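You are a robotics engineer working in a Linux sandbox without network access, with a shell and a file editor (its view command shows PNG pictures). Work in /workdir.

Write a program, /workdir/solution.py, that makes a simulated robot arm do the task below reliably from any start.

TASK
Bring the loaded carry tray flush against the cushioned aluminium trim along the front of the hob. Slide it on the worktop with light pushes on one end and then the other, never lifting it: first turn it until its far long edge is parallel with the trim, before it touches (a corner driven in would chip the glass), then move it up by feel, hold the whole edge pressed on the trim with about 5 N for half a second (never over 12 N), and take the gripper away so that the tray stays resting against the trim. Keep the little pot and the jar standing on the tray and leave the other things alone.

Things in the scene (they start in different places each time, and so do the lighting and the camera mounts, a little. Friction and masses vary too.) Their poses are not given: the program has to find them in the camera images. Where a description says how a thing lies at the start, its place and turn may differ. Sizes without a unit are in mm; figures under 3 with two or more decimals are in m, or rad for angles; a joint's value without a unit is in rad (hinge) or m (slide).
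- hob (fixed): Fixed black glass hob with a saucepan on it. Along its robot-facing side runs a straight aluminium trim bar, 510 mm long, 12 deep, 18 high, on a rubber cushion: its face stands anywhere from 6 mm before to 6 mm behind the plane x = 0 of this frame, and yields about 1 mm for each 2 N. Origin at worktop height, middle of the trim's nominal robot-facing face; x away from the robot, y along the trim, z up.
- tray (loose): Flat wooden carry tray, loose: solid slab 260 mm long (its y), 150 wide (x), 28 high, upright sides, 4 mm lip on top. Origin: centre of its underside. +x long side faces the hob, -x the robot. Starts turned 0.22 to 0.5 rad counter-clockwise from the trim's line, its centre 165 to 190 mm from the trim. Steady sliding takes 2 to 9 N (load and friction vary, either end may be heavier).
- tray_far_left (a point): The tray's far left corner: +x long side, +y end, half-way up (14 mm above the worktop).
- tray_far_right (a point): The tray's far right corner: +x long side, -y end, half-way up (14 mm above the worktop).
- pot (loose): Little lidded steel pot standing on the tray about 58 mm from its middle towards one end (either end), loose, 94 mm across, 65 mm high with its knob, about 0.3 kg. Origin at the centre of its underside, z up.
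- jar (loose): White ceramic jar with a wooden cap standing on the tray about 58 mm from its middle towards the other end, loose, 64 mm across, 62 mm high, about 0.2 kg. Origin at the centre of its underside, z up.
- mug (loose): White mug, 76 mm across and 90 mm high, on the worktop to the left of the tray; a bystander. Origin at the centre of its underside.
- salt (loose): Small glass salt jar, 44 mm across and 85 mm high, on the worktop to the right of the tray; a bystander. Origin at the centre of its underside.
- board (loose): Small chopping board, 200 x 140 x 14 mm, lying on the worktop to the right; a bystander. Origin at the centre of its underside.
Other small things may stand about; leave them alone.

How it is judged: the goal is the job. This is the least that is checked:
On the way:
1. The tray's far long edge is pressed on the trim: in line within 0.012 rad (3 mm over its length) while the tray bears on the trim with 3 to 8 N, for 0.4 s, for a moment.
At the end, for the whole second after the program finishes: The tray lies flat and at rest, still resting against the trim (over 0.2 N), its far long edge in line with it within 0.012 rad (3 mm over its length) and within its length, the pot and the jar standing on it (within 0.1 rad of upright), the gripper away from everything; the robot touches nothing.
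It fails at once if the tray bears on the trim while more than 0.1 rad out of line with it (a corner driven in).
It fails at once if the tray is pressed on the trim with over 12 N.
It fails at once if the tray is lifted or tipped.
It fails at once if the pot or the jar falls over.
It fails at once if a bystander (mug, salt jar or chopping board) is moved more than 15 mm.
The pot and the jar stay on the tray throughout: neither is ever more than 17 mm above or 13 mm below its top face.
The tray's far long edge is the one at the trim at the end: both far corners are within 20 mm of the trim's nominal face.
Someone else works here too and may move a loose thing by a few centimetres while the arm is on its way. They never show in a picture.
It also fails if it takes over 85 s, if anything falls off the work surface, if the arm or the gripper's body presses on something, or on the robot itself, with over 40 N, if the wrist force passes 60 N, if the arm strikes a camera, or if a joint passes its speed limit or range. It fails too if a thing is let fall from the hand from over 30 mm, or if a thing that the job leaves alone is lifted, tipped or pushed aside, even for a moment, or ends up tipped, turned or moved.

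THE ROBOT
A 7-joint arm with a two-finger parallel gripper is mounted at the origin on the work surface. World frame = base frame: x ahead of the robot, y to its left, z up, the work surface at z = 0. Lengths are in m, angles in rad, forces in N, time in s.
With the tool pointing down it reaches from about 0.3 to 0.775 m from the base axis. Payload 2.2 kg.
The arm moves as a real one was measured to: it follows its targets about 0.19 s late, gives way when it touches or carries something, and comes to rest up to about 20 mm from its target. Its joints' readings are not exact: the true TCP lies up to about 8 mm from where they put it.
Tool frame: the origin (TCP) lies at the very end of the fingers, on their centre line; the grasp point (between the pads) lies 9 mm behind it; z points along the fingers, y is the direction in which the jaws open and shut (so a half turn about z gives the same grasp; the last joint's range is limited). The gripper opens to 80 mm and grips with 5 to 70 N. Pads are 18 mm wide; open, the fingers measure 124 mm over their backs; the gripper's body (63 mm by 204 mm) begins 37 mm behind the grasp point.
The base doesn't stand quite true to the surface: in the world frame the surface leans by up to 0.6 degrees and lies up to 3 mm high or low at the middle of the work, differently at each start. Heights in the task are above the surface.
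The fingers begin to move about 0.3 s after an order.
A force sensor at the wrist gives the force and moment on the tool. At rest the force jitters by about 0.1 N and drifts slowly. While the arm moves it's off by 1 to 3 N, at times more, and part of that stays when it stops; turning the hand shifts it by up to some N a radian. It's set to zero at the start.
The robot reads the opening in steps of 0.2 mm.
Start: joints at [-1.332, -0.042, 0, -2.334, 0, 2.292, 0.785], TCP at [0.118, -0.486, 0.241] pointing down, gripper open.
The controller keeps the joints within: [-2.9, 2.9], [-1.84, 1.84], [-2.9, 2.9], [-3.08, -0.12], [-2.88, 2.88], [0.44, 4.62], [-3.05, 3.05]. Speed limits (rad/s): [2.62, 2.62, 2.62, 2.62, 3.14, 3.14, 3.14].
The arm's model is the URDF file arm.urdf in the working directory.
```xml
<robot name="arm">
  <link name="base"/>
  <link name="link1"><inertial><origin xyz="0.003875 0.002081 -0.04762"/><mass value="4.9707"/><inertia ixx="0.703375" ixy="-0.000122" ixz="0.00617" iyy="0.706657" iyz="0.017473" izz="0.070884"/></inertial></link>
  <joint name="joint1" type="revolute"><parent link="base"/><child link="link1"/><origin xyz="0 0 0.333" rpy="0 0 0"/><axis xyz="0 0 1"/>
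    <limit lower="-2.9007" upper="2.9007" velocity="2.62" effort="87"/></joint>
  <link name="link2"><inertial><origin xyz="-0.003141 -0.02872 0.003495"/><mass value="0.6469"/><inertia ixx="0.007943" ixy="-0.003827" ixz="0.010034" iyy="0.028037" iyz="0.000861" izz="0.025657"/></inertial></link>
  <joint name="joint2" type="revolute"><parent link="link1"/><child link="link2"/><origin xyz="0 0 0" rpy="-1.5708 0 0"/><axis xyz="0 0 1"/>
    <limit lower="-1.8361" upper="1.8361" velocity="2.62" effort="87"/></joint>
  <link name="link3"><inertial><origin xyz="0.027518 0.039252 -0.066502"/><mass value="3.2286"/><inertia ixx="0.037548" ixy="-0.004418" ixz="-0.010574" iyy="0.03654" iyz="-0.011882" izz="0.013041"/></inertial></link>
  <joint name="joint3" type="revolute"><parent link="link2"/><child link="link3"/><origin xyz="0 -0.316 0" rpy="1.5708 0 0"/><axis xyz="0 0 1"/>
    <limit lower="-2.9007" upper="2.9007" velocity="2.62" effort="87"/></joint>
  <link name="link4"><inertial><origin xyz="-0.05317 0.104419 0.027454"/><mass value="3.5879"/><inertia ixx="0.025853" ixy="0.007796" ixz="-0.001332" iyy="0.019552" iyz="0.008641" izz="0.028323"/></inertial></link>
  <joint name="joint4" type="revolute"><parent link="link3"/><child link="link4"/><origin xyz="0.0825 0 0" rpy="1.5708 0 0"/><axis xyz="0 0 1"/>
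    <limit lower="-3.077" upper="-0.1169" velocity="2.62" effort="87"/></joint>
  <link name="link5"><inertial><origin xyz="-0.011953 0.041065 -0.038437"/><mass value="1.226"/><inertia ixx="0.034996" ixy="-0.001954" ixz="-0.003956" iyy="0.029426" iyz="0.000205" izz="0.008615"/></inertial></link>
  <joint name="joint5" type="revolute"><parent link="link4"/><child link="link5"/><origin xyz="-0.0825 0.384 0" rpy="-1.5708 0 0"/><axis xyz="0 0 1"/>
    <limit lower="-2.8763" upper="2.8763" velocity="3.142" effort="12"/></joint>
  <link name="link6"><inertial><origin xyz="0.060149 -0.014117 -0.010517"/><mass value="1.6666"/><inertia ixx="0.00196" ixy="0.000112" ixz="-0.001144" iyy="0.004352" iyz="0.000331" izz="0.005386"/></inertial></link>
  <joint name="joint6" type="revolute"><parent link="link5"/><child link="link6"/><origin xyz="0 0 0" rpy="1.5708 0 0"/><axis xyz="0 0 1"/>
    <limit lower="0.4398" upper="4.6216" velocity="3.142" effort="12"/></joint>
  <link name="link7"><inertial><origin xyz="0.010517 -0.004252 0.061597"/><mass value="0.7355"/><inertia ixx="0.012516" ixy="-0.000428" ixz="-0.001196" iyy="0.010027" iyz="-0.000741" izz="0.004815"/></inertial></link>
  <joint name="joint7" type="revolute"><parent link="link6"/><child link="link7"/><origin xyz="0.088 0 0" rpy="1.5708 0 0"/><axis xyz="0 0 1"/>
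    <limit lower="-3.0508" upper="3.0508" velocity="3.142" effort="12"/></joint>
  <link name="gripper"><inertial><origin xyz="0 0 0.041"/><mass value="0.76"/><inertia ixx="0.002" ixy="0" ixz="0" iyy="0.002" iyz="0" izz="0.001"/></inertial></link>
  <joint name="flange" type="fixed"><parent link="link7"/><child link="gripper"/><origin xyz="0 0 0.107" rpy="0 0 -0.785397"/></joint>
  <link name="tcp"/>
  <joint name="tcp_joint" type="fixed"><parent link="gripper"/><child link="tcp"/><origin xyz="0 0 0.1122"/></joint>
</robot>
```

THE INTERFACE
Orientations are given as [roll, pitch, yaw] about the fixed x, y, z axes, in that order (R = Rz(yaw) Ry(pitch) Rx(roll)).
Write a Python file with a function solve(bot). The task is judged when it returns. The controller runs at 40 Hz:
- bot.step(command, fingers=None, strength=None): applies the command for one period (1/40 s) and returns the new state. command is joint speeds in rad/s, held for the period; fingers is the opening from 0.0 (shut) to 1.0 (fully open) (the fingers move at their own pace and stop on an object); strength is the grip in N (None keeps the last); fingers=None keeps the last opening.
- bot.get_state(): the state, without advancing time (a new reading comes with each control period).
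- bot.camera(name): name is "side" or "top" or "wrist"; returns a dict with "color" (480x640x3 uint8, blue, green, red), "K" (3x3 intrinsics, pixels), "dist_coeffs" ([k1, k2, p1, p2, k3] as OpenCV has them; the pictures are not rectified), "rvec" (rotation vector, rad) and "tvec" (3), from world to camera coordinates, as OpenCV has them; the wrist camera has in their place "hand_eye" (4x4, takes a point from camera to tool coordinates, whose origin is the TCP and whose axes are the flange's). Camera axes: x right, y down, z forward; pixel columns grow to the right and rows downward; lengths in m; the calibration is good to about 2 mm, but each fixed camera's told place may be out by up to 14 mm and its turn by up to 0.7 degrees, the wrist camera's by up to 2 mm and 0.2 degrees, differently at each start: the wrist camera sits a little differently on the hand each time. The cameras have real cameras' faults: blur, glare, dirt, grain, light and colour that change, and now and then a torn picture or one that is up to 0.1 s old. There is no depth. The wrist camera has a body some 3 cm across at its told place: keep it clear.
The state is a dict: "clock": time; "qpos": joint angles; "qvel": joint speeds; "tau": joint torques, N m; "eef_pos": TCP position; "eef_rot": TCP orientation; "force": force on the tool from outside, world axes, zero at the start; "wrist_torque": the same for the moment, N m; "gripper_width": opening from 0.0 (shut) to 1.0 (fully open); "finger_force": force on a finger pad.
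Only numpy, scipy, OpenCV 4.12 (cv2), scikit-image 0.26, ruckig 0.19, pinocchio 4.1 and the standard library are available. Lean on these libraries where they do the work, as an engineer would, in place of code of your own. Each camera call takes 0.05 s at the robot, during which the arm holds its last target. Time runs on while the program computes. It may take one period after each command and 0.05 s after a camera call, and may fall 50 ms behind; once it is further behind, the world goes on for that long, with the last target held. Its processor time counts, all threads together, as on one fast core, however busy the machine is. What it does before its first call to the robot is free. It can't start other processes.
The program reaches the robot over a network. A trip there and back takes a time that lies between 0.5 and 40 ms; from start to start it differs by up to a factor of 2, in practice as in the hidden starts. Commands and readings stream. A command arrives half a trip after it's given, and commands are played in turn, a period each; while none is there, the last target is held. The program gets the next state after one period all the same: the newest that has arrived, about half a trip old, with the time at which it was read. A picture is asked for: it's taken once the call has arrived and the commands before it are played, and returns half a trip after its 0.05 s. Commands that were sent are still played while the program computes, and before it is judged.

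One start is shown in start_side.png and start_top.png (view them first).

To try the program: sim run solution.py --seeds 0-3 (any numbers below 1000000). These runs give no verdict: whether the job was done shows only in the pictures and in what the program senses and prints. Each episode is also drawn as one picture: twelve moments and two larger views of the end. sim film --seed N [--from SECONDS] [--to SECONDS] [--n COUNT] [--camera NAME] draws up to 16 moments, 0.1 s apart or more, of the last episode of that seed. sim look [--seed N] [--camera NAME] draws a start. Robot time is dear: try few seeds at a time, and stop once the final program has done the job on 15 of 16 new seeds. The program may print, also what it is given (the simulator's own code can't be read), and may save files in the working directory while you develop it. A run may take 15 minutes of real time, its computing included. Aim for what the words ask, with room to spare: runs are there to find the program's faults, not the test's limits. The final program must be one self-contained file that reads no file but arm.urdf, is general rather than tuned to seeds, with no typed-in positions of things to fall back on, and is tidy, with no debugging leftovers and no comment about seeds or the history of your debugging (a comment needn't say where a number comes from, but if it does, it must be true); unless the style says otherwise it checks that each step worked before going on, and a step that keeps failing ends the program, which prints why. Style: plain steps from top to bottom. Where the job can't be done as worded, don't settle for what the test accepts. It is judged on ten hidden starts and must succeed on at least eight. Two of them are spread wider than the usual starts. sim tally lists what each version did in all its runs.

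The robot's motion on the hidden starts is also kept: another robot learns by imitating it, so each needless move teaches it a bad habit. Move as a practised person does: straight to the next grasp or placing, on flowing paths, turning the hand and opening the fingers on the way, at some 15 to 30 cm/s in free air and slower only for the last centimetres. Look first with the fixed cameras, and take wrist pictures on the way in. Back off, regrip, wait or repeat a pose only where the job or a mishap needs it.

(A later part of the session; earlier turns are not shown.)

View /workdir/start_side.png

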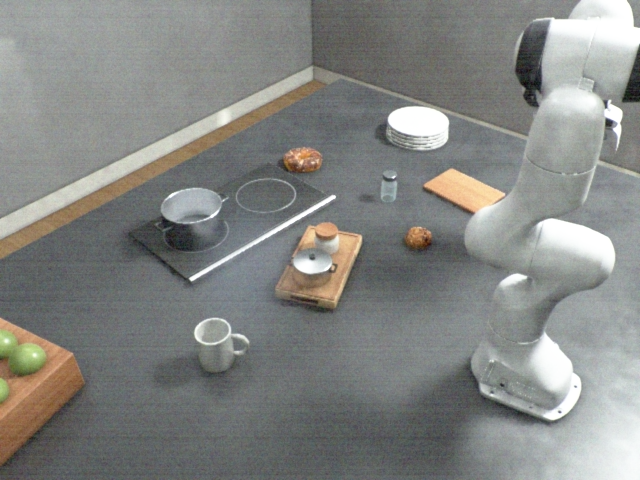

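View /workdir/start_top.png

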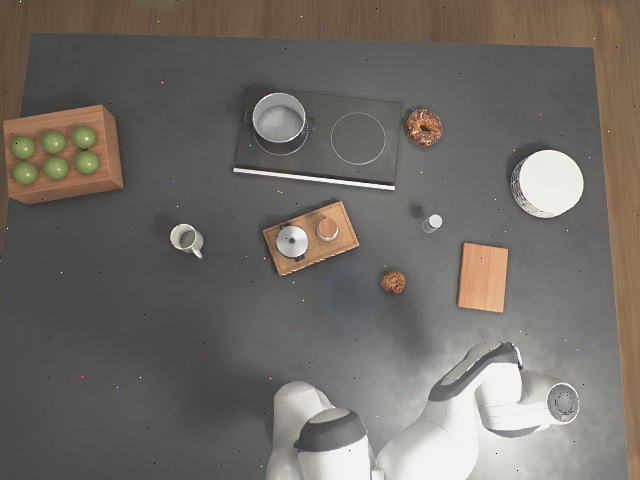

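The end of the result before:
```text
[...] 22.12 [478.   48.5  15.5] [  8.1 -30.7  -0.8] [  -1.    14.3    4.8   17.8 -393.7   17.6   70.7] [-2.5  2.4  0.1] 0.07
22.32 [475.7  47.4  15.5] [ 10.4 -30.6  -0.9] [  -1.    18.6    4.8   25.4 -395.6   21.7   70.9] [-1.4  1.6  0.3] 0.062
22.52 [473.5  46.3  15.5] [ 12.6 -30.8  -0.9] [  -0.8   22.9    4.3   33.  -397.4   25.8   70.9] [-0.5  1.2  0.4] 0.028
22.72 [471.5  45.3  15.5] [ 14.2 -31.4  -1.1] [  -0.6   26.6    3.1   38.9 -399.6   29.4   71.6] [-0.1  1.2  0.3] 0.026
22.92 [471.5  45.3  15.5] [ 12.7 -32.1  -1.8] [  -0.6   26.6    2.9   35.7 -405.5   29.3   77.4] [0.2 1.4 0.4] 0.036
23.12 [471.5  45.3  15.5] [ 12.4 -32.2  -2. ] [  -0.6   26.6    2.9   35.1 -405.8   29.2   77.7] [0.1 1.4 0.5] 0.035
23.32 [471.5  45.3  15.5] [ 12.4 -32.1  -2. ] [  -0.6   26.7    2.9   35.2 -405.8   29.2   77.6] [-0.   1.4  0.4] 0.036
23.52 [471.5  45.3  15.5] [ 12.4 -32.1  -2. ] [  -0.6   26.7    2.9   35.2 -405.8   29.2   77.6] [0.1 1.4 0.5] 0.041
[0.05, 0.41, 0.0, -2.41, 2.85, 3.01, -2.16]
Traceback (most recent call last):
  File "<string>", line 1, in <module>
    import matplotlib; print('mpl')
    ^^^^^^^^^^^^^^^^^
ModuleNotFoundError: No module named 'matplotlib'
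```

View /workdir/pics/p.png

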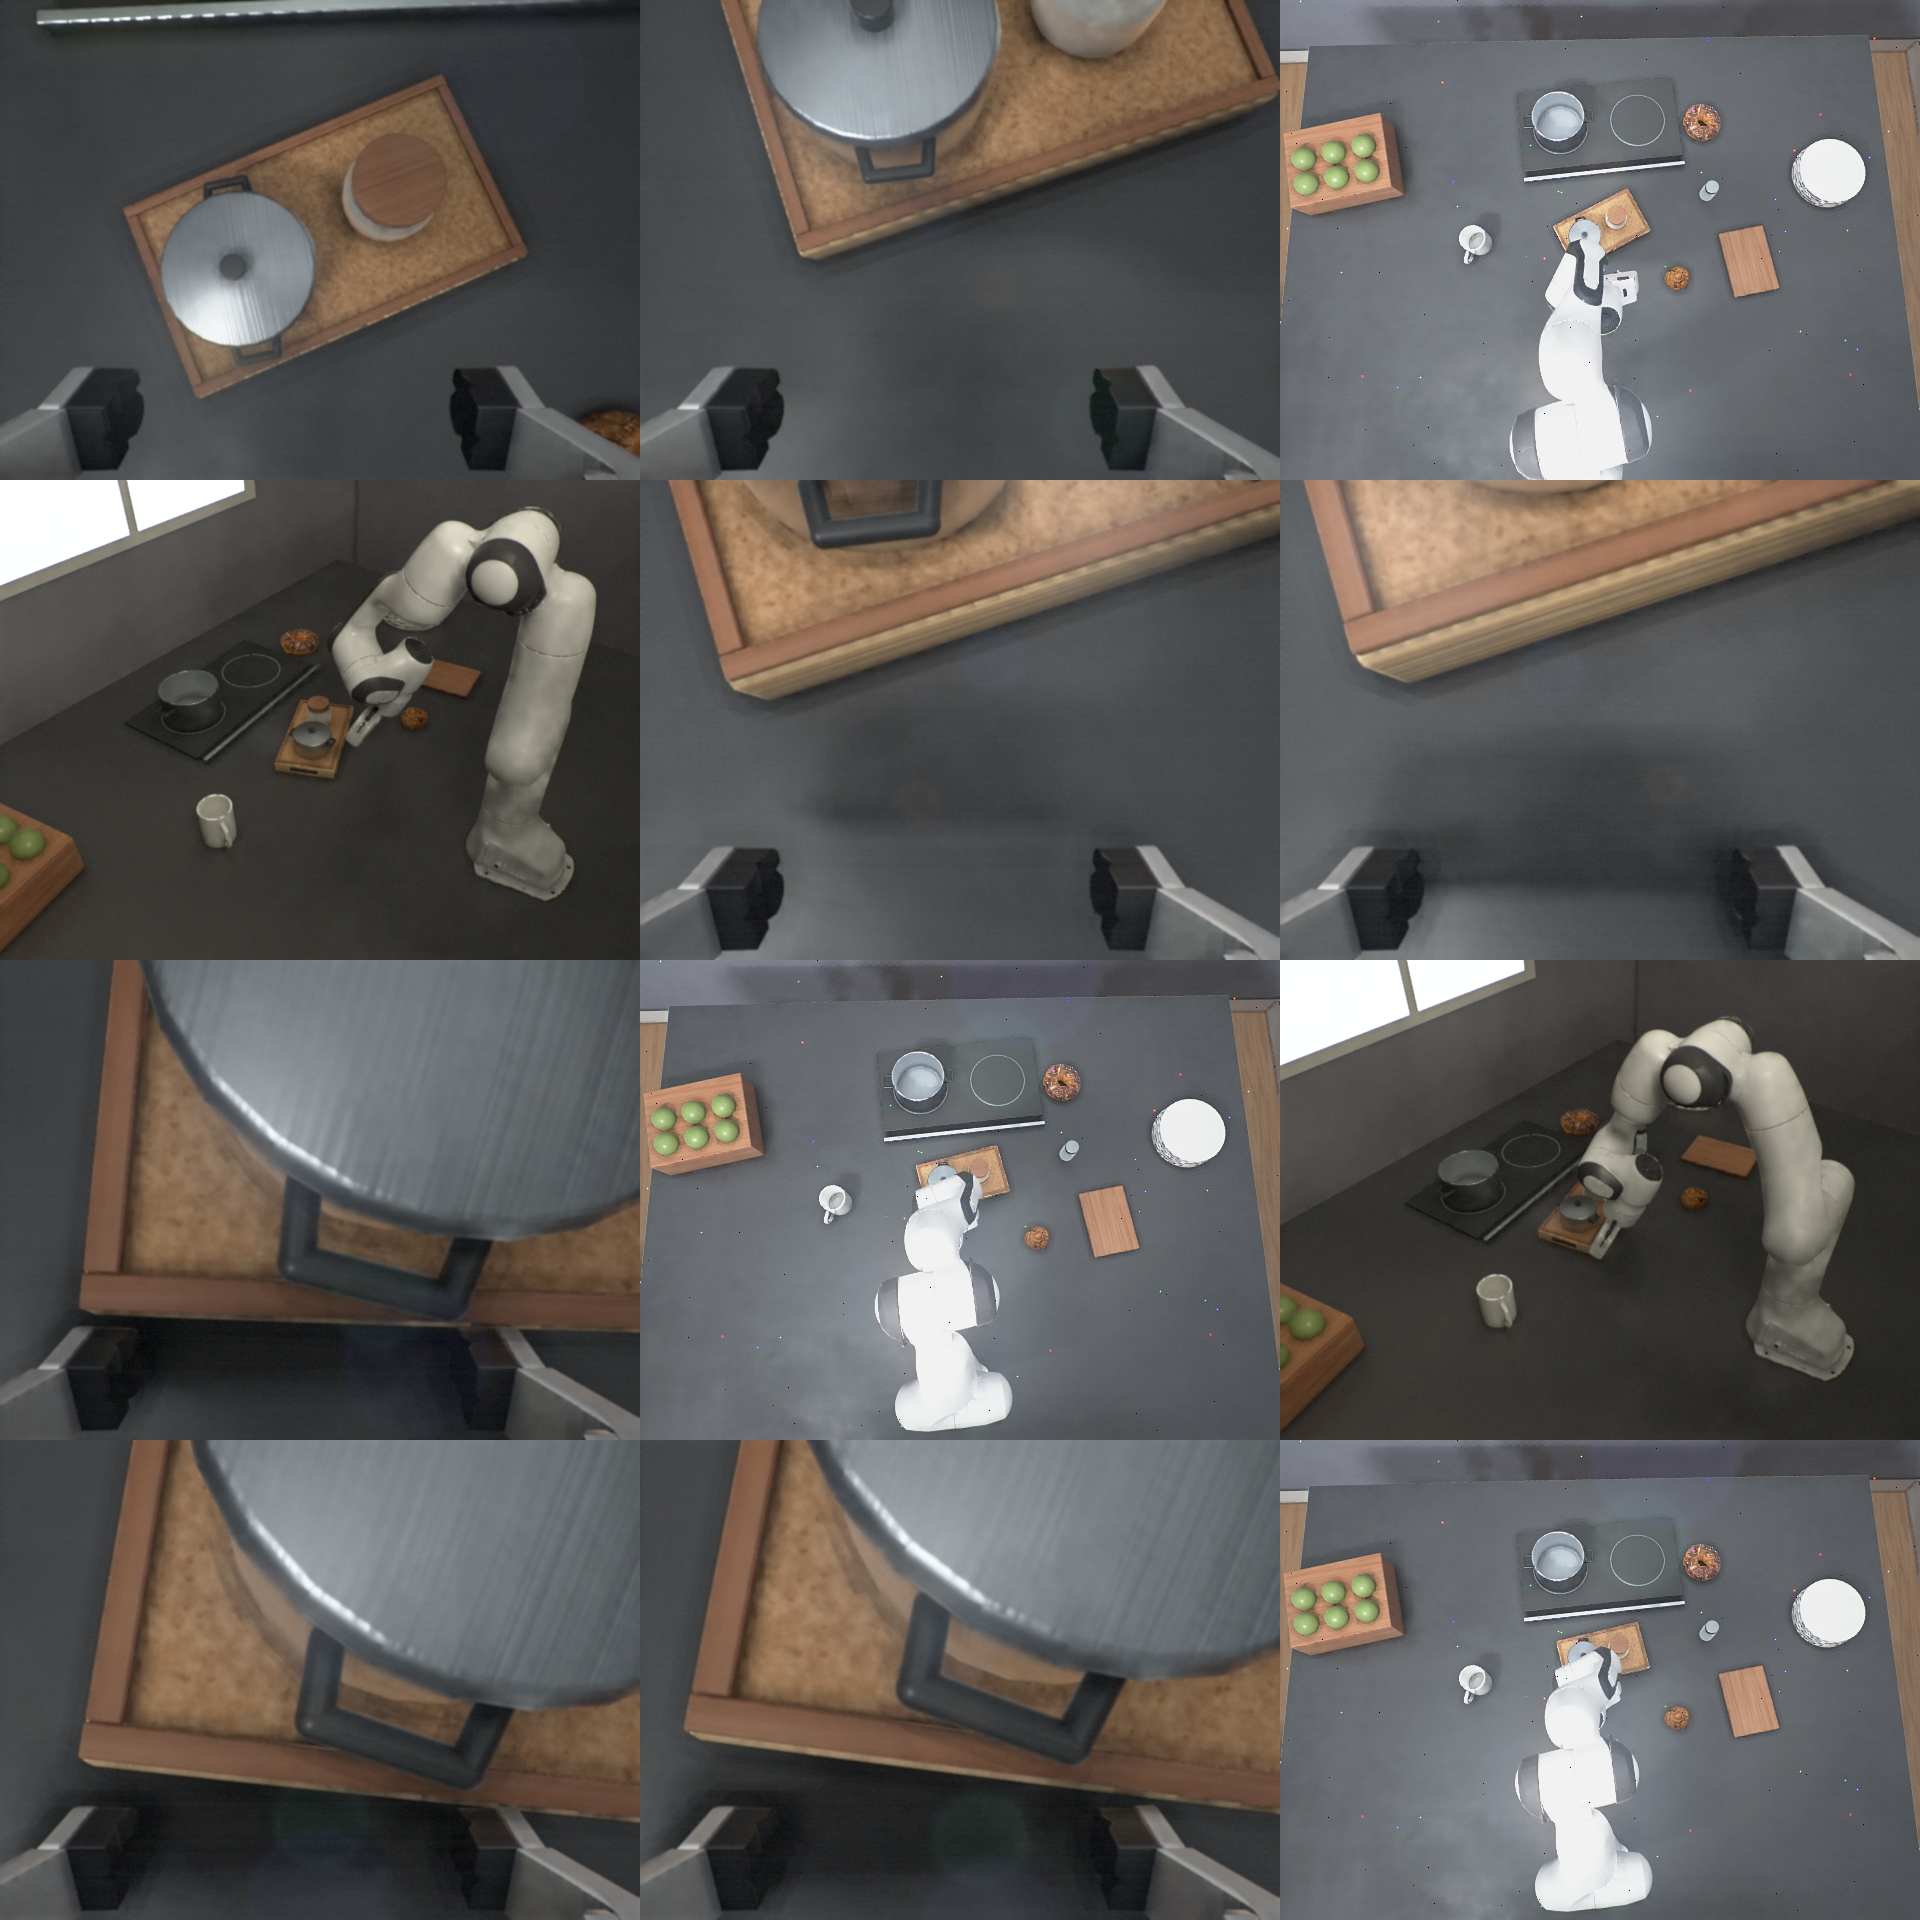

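```bash
cd /workdir; cat > t3.py <<'E'
import pickle,glob,os,numpy as np
np.set_printoptions(precision=4,suppress=True,linewidth=200)
log,shots,top=pickle.load(open(sorted(glob.glob('data/probe_*'),key=os.path.getmtime)[-1],'rb'))
t=np.array([l['clock'] for l in log]);q=np.array([l['qpos'] for l in log]);r=np.array([l['qref'] for l in log]);v=np.array([l['qvel'] for l in log])
for j in range(7):
    m=(abs(v[:,j])>.02)&(t<(4.9 if j in(4,6) else 12.4))
    if m.sum()<5: continue
    A=np.c_[v[m,j],np.sign(v[m,j]),np.ones(m.sum()),np.gradient(v[:,j],t)[m]]
    if j in(0,4,6):A[:,2]=0
    x=np.linalg.lstsq(A,(r-q)[m,j],rcond=None)[0];print(j,x,np.std(A@x-(r-q)[m,j]))
print(np.diff(t)[:30], q[140:150].std(0))
import pinocchio as pin
from scipy.spatial.transform import Rotation as Rot
model=pin.buildModelFromUrdf('arm.urdf');data=model.createData();F=model.getFrameId('tcp')
for x,y,yaw,tilt in [(.29,0,.3,.18),(.31,0,.3,.2),(.34,.1,.4,.3),(.38,-.1,.4,.4),(.38,.2,0,.4),(.42,-.1,.2,.4),(.45,.2,-.2,.4),(.5,-.15,.1,.4),(.5,.2,-.2,.4),(.55,.15,-.1,.4),(.6,.15,-.1,.4)]:
    q=np.array([0,.2,0,-2.6,0,3,.785]);R=Rot.from_euler('ZYX',[yaw,-tilt,np.pi]).as_matrix()
    for _ in range(300):
        pin.framesForwardKinematics(model,data,q);T=data.oMf[F].homogeneous.copy();J=pin.computeFrameJacobian(model,data,q,F,pin.LOCAL_WORLD_ALIGNED)
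        e=np.r_[np.array([x,y,.014])-T[:3,3],pin.log3(R@T[:3,:3].T)];g=-q*np.array([0,0,.1,0,.3,0,0])
        q=q+g+np.linalg.pinv(J)@(.5*e-J@g)
    print(x,y,yaw,q,np.linalg.svd(J)[1][-1])
E
python3 t3.py
```

```text
0 [0.1685 0.0101 0.     0.0156] 0.005867886893609665
1 [ 0.2262  0.0222 -0.0155  0.0299] 0.006032567171259951
2 [-0.1387  0.0035 -0.0035  0.0087] 0.00015891582963625185
3 [ 0.2421  0.0095 -0.0034  0.0233] 0.009991657541306119
4 [0.1714 0.023  0.     0.0134] 0.002322552996710229
5 [0.1543 0.0185 0.003  0.0162] 0.004383234795530428
6 [0.1746 0.0301 0.     0.0122] 0.007166454335475961
[0.025 0.025 0.025 0.025 0.025 0.025 0.025 0.025 0.025 0.025 0.025 0.025 0.025 0.025 0.025 0.025 0.025 0.025 0.025 0.025 0.025 0.025 0.025 0.025 0.025 0.025 0.025 0.025 0.025 0.025] [0. 0. 0. 0. 0. 0. 0.]
0.29 0 0.3 [-0.2183  0.3217  0.1432 -3.0635 -0.0563  3.5497  0.4528] 0.11683512729408507
0.31 0 0.3 [-0.2398  0.3358  0.1623 -3.0183 -0.0588  3.5358  0.4505] 0.12195406775383044
0.34 0.1 0.4 [ 0.1629  0.4094  0.0833 -2.9329 -0.0327  3.6373  0.651 ] 0.15119786229311702
0.38 -0.1 0.4 [-1.0712  0.5359  0.5856 -2.8242 -0.1229  3.514  -0.081 ] 0.12110249360796568
0.38 0.2 0 [ 1.0931  0.5307 -0.4531 -2.7389  0.1039  3.5302  1.4132] 0.1401249777926608
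0.42 -0.1 0.2 [-0.7839  0.5249  0.4091 -2.7359 -0.1005  3.5477  0.2266] 0.14394312272600457
0.45 0.2 -0.2 [ 1.0835  0.5984 -0.5347 -2.5439  0.0529  3.3412  1.5999] 0.15777159805925425
0.5 -0.15 0.1 [-0.7296  0.5927  0.3607 -2.4739 -0.0432  3.3799  0.2683] 0.1697762233439352
0.5 0.2 -0.2 [ 0.9547  0.637  -0.4815 -2.4044  0.0265  3.2718  1.5563] 0.1744255295064259
0.55 0.15 -0.1 [ 0.6356  0.6428 -0.3185 -2.3215  0.0193  3.2929  1.2772] 0.18281220613851135
0.6 0.15 -0.1 [ 0.5502  0.7042 -0.2758 -2.1564  0.0013  3.2021  1.2542] 0.192988570943218
```

```bash
cd /workdir; cat > solution.py <<'E'
"""Slide the loaded tray flush against the hob's trim.

The left fingertip turns the tray by its left end, the right fingertip squares it by its right
end, and both together move it up and press it on the trim. The top camera measures the tray
against the trim, the wrist camera ties both to the hand, and the wrist force ends the push.

A pose is (x, y, z, yaw) of a level frame.
"""
import cv2
import numpy as np
import pinocchio as pin
from ruckig import InputParameter, Ruckig, Trajectory
from scipy.interpolate import BPoly
from scipy.ndimage import gaussian_filter
from scipy.optimize import least_squares

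cv2.setNumThreads(1)

DT = 1 / 40
TRAY_L, TRAY_W, TRAY_H = 0.260, 0.150, 0.032
TRIM_L, TRIM_D, TRIM_H = 0.510, 0.012, 0.018
CELL = 0.004            # grid of the coarse picture searches
SHOT_AGE = 0.05         # age of a picture when it arrives

TIP_AHEAD, TIP_ASIDE = 0.008, 0.048     # an open fingertip's front edge, from the TCP
PUSH_HEIGHT = 0.013     # TCP above the worktop
LEVER = 0.100           # an end is pushed this far from the tray's middle
PAST_PARALLEL = 0.04    # the first end leads by this turn before the other is brought up
PARALLEL = 0.025        # what is left below this turn, the two fingertips take out
FLUSH = 0.010
PRESS = 5.0
FORCE_LIMIT = 25.0


class Failure(Exception):
    """A step did not work."""


# ---------------------------------------------------------------- geometry

def rotate(yaw, points):
    c, s = np.cos(yaw), np.sin(yaw)
    return np.asarray(points) @ np.array([[c, s, 0], [-s, c, 0], [0, 0, 1]])


def place(frame, points):
    return rotate(frame[3], points) + frame[:3]


def local(frame, points):
    return rotate(-frame[3], points - frame[:3])


def compose(frame, pose):
    return np.append(place(frame, pose[:3]), frame[3] + pose[3])


def relative(frame, pose):
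    return np.append(local(frame, pose[:3]), pose[3] - frame[3])


# ---------------------------------------------------------------- seeing

class View:
    """One picture with its camera's place in the world."""

    def __init__(self, shot, tool=None):
        blue, green, red = cv2.split(cv2.medianBlur(shot["color"], 3).astype(np.float32))
        self.bright = (blue + green + red) / 3
        self.warm = red - 0.9 * blue
        self.K, self.dist = np.array(shot["K"], float), np.array(shot["dist_coeffs"], float)
        if tool is None:
            self.R = cv2.Rodrigues(np.array(shot["rvec"], float))[0].T
            self.eye = -self.R @ np.ravel(shot["tvec"])
        else:
            camera = tool @ np.array(shot["hand_eye"])
            self.R, self.eye = camera[:3, :3], camera[:3, 3]

    def sample(self, image, points):
        """The image's values at a grid of world points; NaN outside the picture."""
        rays = ((points - self.eye) @ self.R).reshape(-1, 3)
        rays[:, 2] = np.maximum(rays[:, 2], 0.01)
        pixels = cv2.projectPoints(rays, np.zeros(3), np.zeros(3), self.K, self.dist)[0]
        pixels = np.clip(pixels, -10, 2000).reshape(*points.shape[:2], 2).astype(np.float32)
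        return cv2.remap(image, pixels, None, cv2.INTER_LINEAR, borderValue=np.nan)

    def plan(self, image, frame, rows, cols):
        """The image as a map of a level plane: rows along the frame's x, columns along its y."""
        axes = rotate(frame[3], [[0, CELL, 0], [CELL, 0, 0]])
        to_camera = self.R.T @ np.column_stack([*axes, frame[:3] - self.eye])
        u, v = cv2.initUndistortRectifyMap(self.K, self.dist, np.linalg.inv(to_camera), np.eye(3),
                                           (cols, rows), cv2.CV_32FC1)
        return cv2.remap(image, u, v, cv2.INTER_LINEAR, borderMode=cv2.BORDER_REPLICATE)


def best_match(plan, frame, turns, score):
    """The pose on a map at which the filter `score` answers best."""
    rows, cols = plan.shape
    matches = []
    for turn in turns:
        warp = cv2.getRotationMatrix2D((cols / 2, rows / 2), np.degrees(turn), 1)
        turned = cv2.warpAffine(plan, warp, (cols, rows), borderMode=cv2.BORDER_REPLICATE,
                                flags=cv2.INTER_LINEAR | cv2.WARP_INVERSE_MAP)
        _, value, _, at = cv2.minMaxLoc(score(turned))
        col, row = warp @ [*at, 1]
        matches.append((value, [row * CELL, col * CELL, 0, turn]))
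    return compose(frame, max(matches)[1])


def fit_edges(view, image, pose, points, normals, reach, play):
    """Move a pose, by about `play`, until its edge points lie where the image falls off outwards.

    Returns the pose and which of the points were found on their edge.
    """
    steps = np.linspace(-reach, reach, 25)
    profiles = view.sample(image, place(pose, points[:, None] + steps[:, None] * normals[:, None]))
    seen = np.isfinite(profiles).all(axis=1)
    profiles[~seen] = 0
    fall = -gaussian_filter(profiles, (1.0, 1.5), order=(0, 1), mode="nearest")
    peak = fall[:, 1:-1].argmax(axis=1) + 1
    before, at, after = (fall[np.arange(len(peak)), peak + k] for k in (-1, 0, 1))
    seen &= (at > 1.0) & (at >= np.maximum(before, after))
    peak = peak + 0.5 * (after - before) / np.maximum(2 * at - before - after, 1e-6)
    offsets = -reach + peak * (steps[1] - steps[0])
    points, normals = points[seen], normals[seen]
    rays = place(pose, points + offsets[seen, None] * normals) - view.eye

    def misfit(change):
        trial = compose(pose, change * play)
        hits = view.eye + rays * ((trial[2] + points[:, 2] - view.eye[2]) / rays[:, 2])[:, None]
        outside = ((local(trial, hits) - points) * normals).sum(axis=1)
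        return np.append(outside / (reach / 10), change)

    fit = least_squares(misfit, np.zeros(4), loss="cauchy", max_nfev=15, ftol=1e-4)
    seen[seen] = abs(fit.fun[:-4]) < 2.5
    return compose(pose, fit.x * play), seen


def find_trim(view):
    """The trim's face: the long bright bar across the space in front of the robot, or None."""
    frame = np.array([0.35, -0.6, TRIM_H, 0])
    plan = view.plan(view.bright, frame, 150, 300)
    ridge = np.clip(plan - np.maximum(np.roll(plan, 4, 0), np.roll(plan, -4, 0)), -10, 60)
    bar = best_match(ridge, frame, np.arange(-0.4, 0.4, 0.02),
                     lambda m: cv2.blur(m, (int(TRIM_L / CELL), 3)))
    trim = compose(bar, [-TRIM_D / 2, 0, -TRIM_H, 0])
    back_edge = np.linspace([TRIM_D, -0.47 * TRIM_L, TRIM_H], [TRIM_D, 0.47 * TRIM_L, TRIM_H], 160)
    normals = np.tile([1.0, 0, 0], (len(back_edge), 1))
    for reach in (0.012, 0.009):
        trim, seen = fit_edges(view, view.bright, trim, back_edge, normals, reach, [0.02, 0, 0, 0.1])
    return trim if seen.mean() > 0.6 else None


def spot_tray(view, near, spread, turn):
    """The rough pose of the tray-sized wooden outline within `spread` and `turn` of a pose."""
    rows, cols = (int((size + 2 * spread) / CELL) + 12 for size in (TRAY_W, TRAY_L))
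    frame = compose(near, [-rows / 2 * CELL, -cols / 2 * CELL, TRAY_H, 0])
    plan = view.plan(view.warm, frame, rows, cols)
    wood = np.clip(plan - np.percentile(plan, 25), 0, 35)
    row, col = np.ogrid[:rows, :cols]
    allowed = np.hypot(row - rows / 2, col - cols / 2) * CELL < spread

    def outline(m):
        inner, whole, outer = (
            cv2.boxFilter(m, -1, (int(TRAY_L / CELL) + k, int(TRAY_W / CELL) + k), normalize=False)
            for k in (-4, 0, 4))
        return (2 * whole - inner - outer) * allowed

    return best_match(wood, frame, np.arange(-turn, turn, 0.035), outline) - [0, 0, TRAY_H, 0]


def fit_tray(view, tray, reaches, height_play=0.0):
    """Fit the tray's silhouette. Returns its pose and the share seen of the near, far, left and right edge."""
    outwards = np.array([[-1.0, 0, 0], [1, 0, 0], [0, 1, 0], [0, -1, 0]])
    half = np.array([TRAY_W, TRAY_L, 0]) / 2
    count = 60
    for reach in reaches:
        edges = []
        for normal in outwards:
            side_shows = (local(tray, view.eye) - normal * half) @ normal > 0
            middle = normal * half + [0, 0, 0 if side_shows else TRAY_H]
            along = 0.94 * normal[[1, 0, 2]] * half
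            edges.append(np.linspace(middle - along, middle + along, count))
        tray, seen = fit_edges(view, view.warm, tray, np.vstack(edges), outwards.repeat(count, 0),
                               reach, [0.02, 0.02, height_play, 0.2])
    return tray, seen.reshape(4, count).mean(axis=1)


class Scene:
    """Where the trim and the tray are, as the arm's own readings place them."""

    def __init__(self, arm):
        self.arm = arm
        self.heights, self.trims = [], []
        found = []
        for _ in range(8):
            trim = find_trim(arm.look("top"))
            if trim is not None:
                found.append(trim)
            if len(found) == 3:
                break
        else:
            raise Failure("the top camera does not show the trim")
        self.trim = self.trim_from_top = np.median(found, axis=0)
        self.tray = compose(self.trim, [-0.18, 0, 0, 0.35])
        self.insist(lambda: self.look_from_top(spread=0.16, turn=0.6), "top")

    @property
    def skew(self):
        """The tray's turn from the trim's line."""
        return self.tray[3] - self.trim[3]

    @property
    def gap(self):
        """From the middle of the tray's far edge to the trim."""
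        return self.gap_at(0)

    def gap_at(self, end):
        """From the tray's far left (+1) or right (-1) corner to the trim."""
        return -local(self.trim, place(self.tray, [TRAY_W / 2, end * TRAY_L / 2, 0]))[0]

    @staticmethod
    def insist(look, camera):
        if not any(look() for _ in range(6)):
            raise Failure(f"the {camera} camera does not show the tray")

    def look_from_top(self, spread=0.07, turn=0.28):
        """Measure the tray against the trim. Returns whether it was seen."""
        view = self.arm.look("top")
        expected = compose(self.trim_from_top, relative(self.trim, self.tray))
        tray, seen = fit_tray(view, spot_tray(view, expected, spread, turn), (0.012, 0.009))
        if seen[:2].sum() < 0.6 or seen[2:].sum() < 0.5:
            return False
        self.tray = compose(self.trim, relative(self.trim_from_top, tray))
        return True

    def look_from_wrist(self):
        """Measure the tray against the hand, and the worktop's height if both ends show."""
        view = self.arm.look("wrist")
        tray, seen = fit_tray(view, spot_tray(view, self.tray, 0.08, 0.28), (0.012, 0.005))
        if seen[:2].sum() < 0.25 or seen[2:].sum() < 0.12:
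            return False
        if seen[2:].min() > 0.3 or seen[:2].min() > 0.3:
            self.heights.append(fit_tray(view, tray, (0.005,), height_play=0.02)[0][2])
            tray[2] = np.clip(np.median(self.heights), -0.01, 0.01)
        self.tray = tray
        return True

    def tie_cameras(self):
        """With the hand at rest by the tray, place the trim from a picture of each camera."""
        self.insist(self.look_from_wrist, "wrist")
        tray = self.tray
        self.insist(lambda: self.look_from_top(spread=0.1), "top")
        self.trim, self.tray = compose(tray, relative(self.tray, self.trim)), tray


# ---------------------------------------------------------------- moving

class Arm:
    """Leads the open hand along poses, making up for the joints' friction and give."""

    LAG = 0.17
    STICTION = np.array([0.007, 0.006, 0.005, 0.008, 0.020, 0.013, 0.022])
    GAIN, RESET = 1.0, 5.0
    MAX_SPEED = 1.8

    def __init__(self, bot):
        self.model = pin.buildModelFromUrdf("arm.urdf")
        self.data, self.tcp = self.model.createData(), self.model.getFrameId("tcp")
        self.bot, self.state = bot, bot.get_state()
        self.pose = self.actual
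        self.tilt = -self.state["eef_rot"][1]
        self.velocity = np.zeros(4)
        self.wanted = self.expected = self.target = np.array(self.state["qpos"])
        self.heading, self.correction = np.zeros(7), np.zeros(7)
        self.stepped = self.looked = self.clock

    @property
    def clock(self):
        return self.state["clock"]

    @property
    def actual(self):
        return np.append(self.state["eef_pos"], self.state["eef_rot"][2])

    def push_force(self, frame):
        """The force the hand puts out along a frame's x."""
        return -rotate(-frame[3], self.state["force"])[0]

    def tool(self, joints):
        pin.framesForwardKinematics(self.model, self.data, joints)
        return self.data.oMf[self.tcp].homogeneous

    def look(self, camera):
        shot = self.bot.camera(camera)
        self.state = self.bot.get_state()
        self.looked = self.clock
        if camera == "wrist":
            return View(shot, self.tool(self.state["qpos"] - SHOT_AGE * self.state["qvel"]))
        return View(shot)

    def joints_for(self, pose):
        """Inverse kinematics from the last solution, keeping the elbow up and the wrist unrolled."""
        attitude = pin.rpy.rpyToMatrix(np.pi, -self.tilt, pose[3])
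        joints = self.wanted * (1 - min(4 * np.linalg.norm(pose - self.pose), 0.05) * np.array([0, 0, 1, 0, 1, 0, 0]))
        for _ in range(3):
            tool = self.tool(joints)
            error = np.append(pose[:3] - tool[:3, 3], pin.log3(attitude @ tool[:3, :3].T))
            jacobian = pin.computeFrameJacobian(self.model, self.data, joints, self.tcp, pin.LOCAL_WORLD_ALIGNED)
            joints = np.clip(joints + np.linalg.lstsq(jacobian, error, rcond=None)[0],
                             self.model.lowerPositionLimit + 0.025, self.model.upperPositionLimit - 0.025)
        return joints

    def step(self, pose):
        """Lead the hand to a nearby pose in one period."""
        # The fingers point forwards a little, as the reach allows, to keep the gripper's body off the pot.
        tilt = np.interp(np.hypot(*pose[:2]), [0.30, 0.40], [0.2, 0.4])
        self.tilt += np.clip(tilt - self.tilt, -0.25 * DT, 0.25 * DT)
        wanted = self.joints_for(pose)
        self.expected = self.wanted + (self.expected - self.wanted) * np.exp((self.stepped - self.clock) / self.LAG)
        error = self.expected - self.state["qpos"]
        self.heading = np.clip(self.heading + np.clip((wanted - self.wanted) / 0.002, -0.3, 0.3), -1, 1)
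        self.correction = np.clip(self.correction + self.RESET * DT * error, -0.08, 0.08)
        target = np.clip(wanted + self.STICTION * self.heading + self.GAIN * error + self.correction,
                         self.model.lowerPositionLimit + 0.012, self.model.upperPositionLimit - 0.012)
        speeds = np.clip((target - self.target) / DT, -self.MAX_SPEED, self.MAX_SPEED)
        self.velocity = (pose - self.pose) / DT
        self.pose, self.wanted, self.target, self.stepped = pose, wanted, self.target + speeds * DT, self.clock
        self.state = self.bot.step(speeds)
        if np.linalg.norm(self.state["force"]) > FORCE_LIMIT:
            raise Failure("the hand is blocked")

    def drive(self, velocity):
        """One period of easing into a velocity."""
        self.step(self.pose + (self.velocity + 0.3 * (velocity - self.velocity)) * DT)

    def curve(self, controls, speed, accel, end_speed=0.0):
        """The poses, a period apart, of a Bezier curve from the present pose."""
        poses = BPoly(np.array([self.pose, *controls])[:, None], [0, 1])(np.linspace(0, 1, 200))
        along = np.append(0, np.linalg.norm(np.diff(poses, axis=0) * [1, 1, 1, 0.05], axis=1).cumsum())
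        move, timing = InputParameter(1), Trajectory(1)
        move.target_position, move.target_velocity = [along[-1]], [end_speed]
        move.max_velocity, move.max_acceleration, move.max_jerk = [speed], [accel], [6 * accel]
        Ruckig(1).calculate(move, timing)
        covered = [timing.at_time(t)[0][0] for t in np.arange(DT, timing.duration + DT, DT)]
        return np.column_stack([np.interp(covered, along, column) for column in poses.T])

    def follow(self, poses):
        for pose in poses:
            self.step(pose)


def hand_at(tray, end, clearance, slant=0.0):
    """The hand's pose behind the tray's left end (+1), right end (-1) or middle (0).

    At an end the outer fingertip does the pushing and `slant` holds the other one back.
    """
    tip = compose(tray, [-TRAY_W / 2 - clearance, end * LEVER, PUSH_HEIGHT, -end * slant])
    return compose(tip, [-TIP_AHEAD, -end * TIP_ASIDE, 0, 0])


# ---------------------------------------------------------------- the steps

def reach_tray(arm, scene, end):
    """Swing round and down behind one end, following the tray in the wrist pictures."""
    def goal():
        return hand_at(scene.tray, end, 0.018, slant=0.2)

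    planned, shift, eased = goal(), np.zeros(4), np.zeros(4)
    above = planned + [0, 0, arm.pose[2], 0]
    swing = (arm.pose + above) / 2 * [1.3, 1.3, 1, 1]
    behind = compose(planned, [-0.015, 0, 0.1, 0])
    for pose in arm.curve([swing, above, above, behind, planned], speed=0.3, accel=0.4):
        if abs(pose[3] - planned[3]) < 0.3 and pose[2] > 0.02 and arm.clock - arm.looked > 0.17:
            scene.look_from_wrist()
        eased += 0.2 * (goal() - planned - eased)
        shift += 0.2 * (eased - shift)
        arm.step(pose + shift)
    scene.tie_cameras()


def shift_hand(arm, scene, end):
    """Draw the fingertips off the tray and carry them along its side to an end or the middle."""
    goal = hand_at(scene.tray, end, 0.004, slant=0.08)
    back = np.append(rotate(scene.tray[3], [-0.018, 0, 0]), 0)
    arm.follow(arm.curve([arm.pose + back, goal + back, goal], speed=0.18, accel=0.5, end_speed=0.015))
    scene.insist(scene.look_from_top, "top")


def push_end(arm, scene, end, lead):
    """Push one end until the tray has turned to `lead` past parallel, short of the trim."""
    def tip(hand):
        return place(hand, [TIP_AHEAD, end * TIP_ASIDE, 0])

    def stop_line():
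        """The fingertip's distance from the trim when the turn should be done."""
        contact = local(scene.tray, tip(arm.actual)) * [0, 1, 0] - [TRAY_W / 2, 0, 0]
        travel = min(0.19 * (end * scene.skew + lead), 0.85 * (scene.gap_at(end) - 0.006))
        return local(scene.trim, place(scene.tray, contact))[0] + travel

    deadline, line = arm.clock + 12, stop_line()
    while (left := line - local(scene.trim, tip(arm.pose))[0]) > 0.001:
        if arm.clock > deadline:
            raise Failure("the tray does not turn")
        speed = min(0.05, 0.006 + 2.5 * left)
        if local(scene.tray, tip(arm.actual))[0] < -TRAY_W / 2:
            speed = min(speed, 0.035)
        yaw = scene.tray[3] - end * np.clip(0.08 + 0.4 * end * scene.skew, 0.08, 0.2)
        turn = np.clip(2 * (yaw - arm.pose[3]), -0.3, 0.3)
        ahead = rotate(scene.tray[3], [speed, 0, 0]) + np.cross([0, 0, turn], arm.pose[:3] - tip(arm.pose))
        ahead[2] = 4 * (scene.tray[2] + PUSH_HEIGHT - arm.pose[2])
        arm.drive(np.append(ahead, turn))
        if arm.clock - arm.looked > 0.3:
            scene.insist(scene.look_from_top, "top")
            line = stop_line()
    for _ in range(5):
        arm.drive(np.zeros(4))
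    scene.insist(scene.look_from_top, "top")


def turn_parallel(arm, scene, end):
    """Push one end and then the other until the far edge is parallel with the trim."""
    push_end(arm, scene, end, PAST_PARALLEL)
    for _ in range(4):
        if abs(scene.skew) < PARALLEL:
            return
        if end != np.sign(scene.skew):
            end = -end
            shift_hand(arm, scene, end)
        push_end(arm, scene, end, 0.0)
    if abs(scene.skew) > 2 * PARALLEL:
        raise Failure(f"the tray stays {scene.skew:.3f} rad out of line")


def advance(arm, scene, speed, turn=0.0):
    arm.drive(np.append(rotate(scene.trim[3], [speed, 0, 0]), turn))


def move_up(arm, scene):
    """Slide the tray to just short of the trim, steering it parallel. Returns the force that sliding takes."""
    def reach(hand):
        return local(scene.trim, hand[:3])[0]

    touch = -TRAY_W - TIP_AHEAD
    start, forces = touch - scene.gap, []
    while (gap := touch - reach(arm.actual)) > 0.004:
        sliding = reach(arm.actual) > start + 0.003
        speed = np.clip(2 * (touch - reach(arm.pose) - 0.008), 0.008, 0.05)
        advance(arm, scene, speed, -20 * speed * scene.skew * (reach(arm.actual) > start + 0.015))
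        if sliding:
            forces.append(arm.push_force(scene.trim))
        if gap > 0.012 and arm.clock - arm.looked > 0.3:
            scene.insist(scene.look_from_top, "top")
    return np.median(forces[-25:])


def press(arm, scene, sliding):
    """Feel for the trim and hold the tray on it with PRESS newtons beyond the sliding force."""
    deadline, held, force = arm.clock + 8, 0, 0.0
    while held < 0.6:
        if arm.clock > deadline:
            raise Failure("the trim is not felt")
        force += 0.4 * (arm.push_force(scene.trim) - sliding - force)
        advance(arm, scene, np.clip(0.0011 * (PRESS - force), -0.006, 0.006))
        held = held + DT if abs(force - PRESS) < 1 else 0
    return force


def let_go(arm, scene):
    """Ease off, so that the cushion does not throw the tray back, and take the hand away."""
    for _ in range(20):
        advance(arm, scene, -0.008)
    arm.follow(arm.curve([compose(arm.pose, [-0.04, 0, 0, 0]), compose(arm.pose, [-0.06, 0, 0.08, 0])],
                         speed=0.2, accel=0.4))


def solve(bot):
    arm = Arm(bot)
    try:
        scene = Scene(arm)
        end = 1 if scene.skew > 0 else -1
        reach_tray(arm, scene, end)
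        turn_parallel(arm, scene, end)
        shift_hand(arm, scene, 0)
        sliding = move_up(arm, scene)
        force = press(arm, scene, sliding)
        let_go(arm, scene)
        scene.insist(scene.look_from_top, "top")
        print(f"Done: pressed with {force:.1f} N; gap {scene.gap * 1000:.1f} mm, skew {scene.skew:.4f} rad.")
    except Failure as failure:
        print(f"Stopped: {failure}.")
E
cat > harness.py <<'E'

import pickle, traceback
_L={'log':[],'shots':[],'ev':[]};_ph=['init']
def _wrap(name):
    f=globals()[name]
    def g(arm,scene,*a,**k):
        _ph[0]=name;r=f(arm,scene,*a,**k)
        print('%5.2f %-10s'%(arm.clock,name),np.round(a,2),'skew %.4f gap %.1f'%(scene.skew,scene.gap*1e3),'' if r is None else np.round(r,4),
          *((np.round(np.array(scene.heights)*1e3,1),np.round(scene.trim-scene.trim_from_top,4),np.round(scene.tray,3)) if name=='reach_tray' else ()))
        _L['trim']=scene.trim;_L['trim_top']=scene.trim_from_top
        return r
    globals()[name]=g
for _n in ['reach_tray','shift_hand','push_end','move_up','press','let_go']:_wrap(_n)
_step=Arm.step
def _s(self,pose):
    try:_step(self,pose)
    finally:_L['log'].append(dict(self.state,ref=pose,qref=self.wanted,qexp=self.expected,qcmd=self.target,ph=_ph[0]))
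Arm.step=_s
def _wl(name):
    f=getattr(Scene,name)
    def g(self,*a,**k):
        p=self.tray.copy();r=f(self,*a,**k);_L['ev'].append((self.arm.clock,name,r,p,self.tray.copy(),self.trim.copy(),len(_L['shots'])-1,_ph[0]))
        if not r:print('   miss',name,self.arm.clock)
        return r
    setattr(Scene,name,g)
_wl('look_from_top');_wl('look_from_wrist')
class _B:
    def __init__(s,b):s.b=b;s.step=b.step;s.get_state=b.get_state
    def camera(s,n):
        a=s.b.get_state();c=s.b.camera(n);_L['shots'].append((n,c,a,s.b.get_state()));return c
_solve=solve
def solve(bot):
    try:_solve(_B(bot))
    except Exception:print(traceback.format_exc())
    tag='%06d'%(int(abs(_L['shots'][0][1]['tvec'][0])*1e9)%1000000);print('tag',tag, 'start',np.round(relative(_L['ev'][0][5],_L['ev'][0][4]),3) if _L['ev'] else '')
    pickle.dump(_L,open(f'data/run_{tag}.pkl','wb'))
E
cat > show.py <<'E'
import pickle,sys,numpy as np
from solution import *
np.set_printoptions(precision=1,suppress=True,linewidth=200,floatmode='fixed')
L=pickle.load(open(f'data/run_{sys.argv[1]}.pkl','rb'));tr=L['trim'];k=int(sys.argv[2]);t0,t1=map(float,sys.argv[3:5]) if len(sys.argv)>3 else (0,99)
rows=[(l['clock'],'%-10s ref %s act %s F %s Mz %.2f qe %s'%(l['ph'],relative(tr,l['ref'])*1e3,relative(tr,np.append(l['eef_pos'],l['eef_rot'][2]))*1e3,rotate(-tr[3],l['force']),l['wrist_torque'][2],((l['qexp']-l['qpos'])*1e3).round().astype(int))) for l in L['log'][::k]]
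rows+=[(e[0],'    ** %s %s %s'%(e[1],e[2],relative(tr if 'wrist' in e[1] else e[5],e[4])*1e3)) for e in L['ev']]
for t,r in sorted(rows):
    if t0<=t<=t1:print('%.2f'%t,r)
E
cat solution.py harness.py > dev.py; sim run dev.py --seeds 1; python3 show.py 296298 5
```

```text
seed 1: ran (5.76 s)
  peaks (forces smoothed over 0.04 s; joint_speed as a share of its limit): {'wrist_N': 10.86, 'joint_speed': 0.78}
  printed:
       miss look_from_wrist 4.1667
       miss look_from_wrist 4.225
       miss look_from_wrist 4.2833
       miss look_from_wrist 4.3417
       miss look_from_wrist 4.4
       miss look_from_wrist 4.4583
    Stopped: the wrist camera does not show the tray.
    tag 296298 start [-0.176  0.028  0.     0.374]
seed 1 drawn, picture: /workdir/pics/film_14_1.png
1 run
Traceback (most recent call last):
  File "/workdir/show.py", line 4, in <module>
    L=pickle.load(open(f'data/run_{sys.argv[1]}.pkl','rb'));tr=L['trim'];k=int(sys.argv[2]);t0,t1=map(float,sys.argv[3:5]) if len(sys.argv)>3 else (0,99)
                                                               ~^^^^^^^^
KeyError: 'trim'
```

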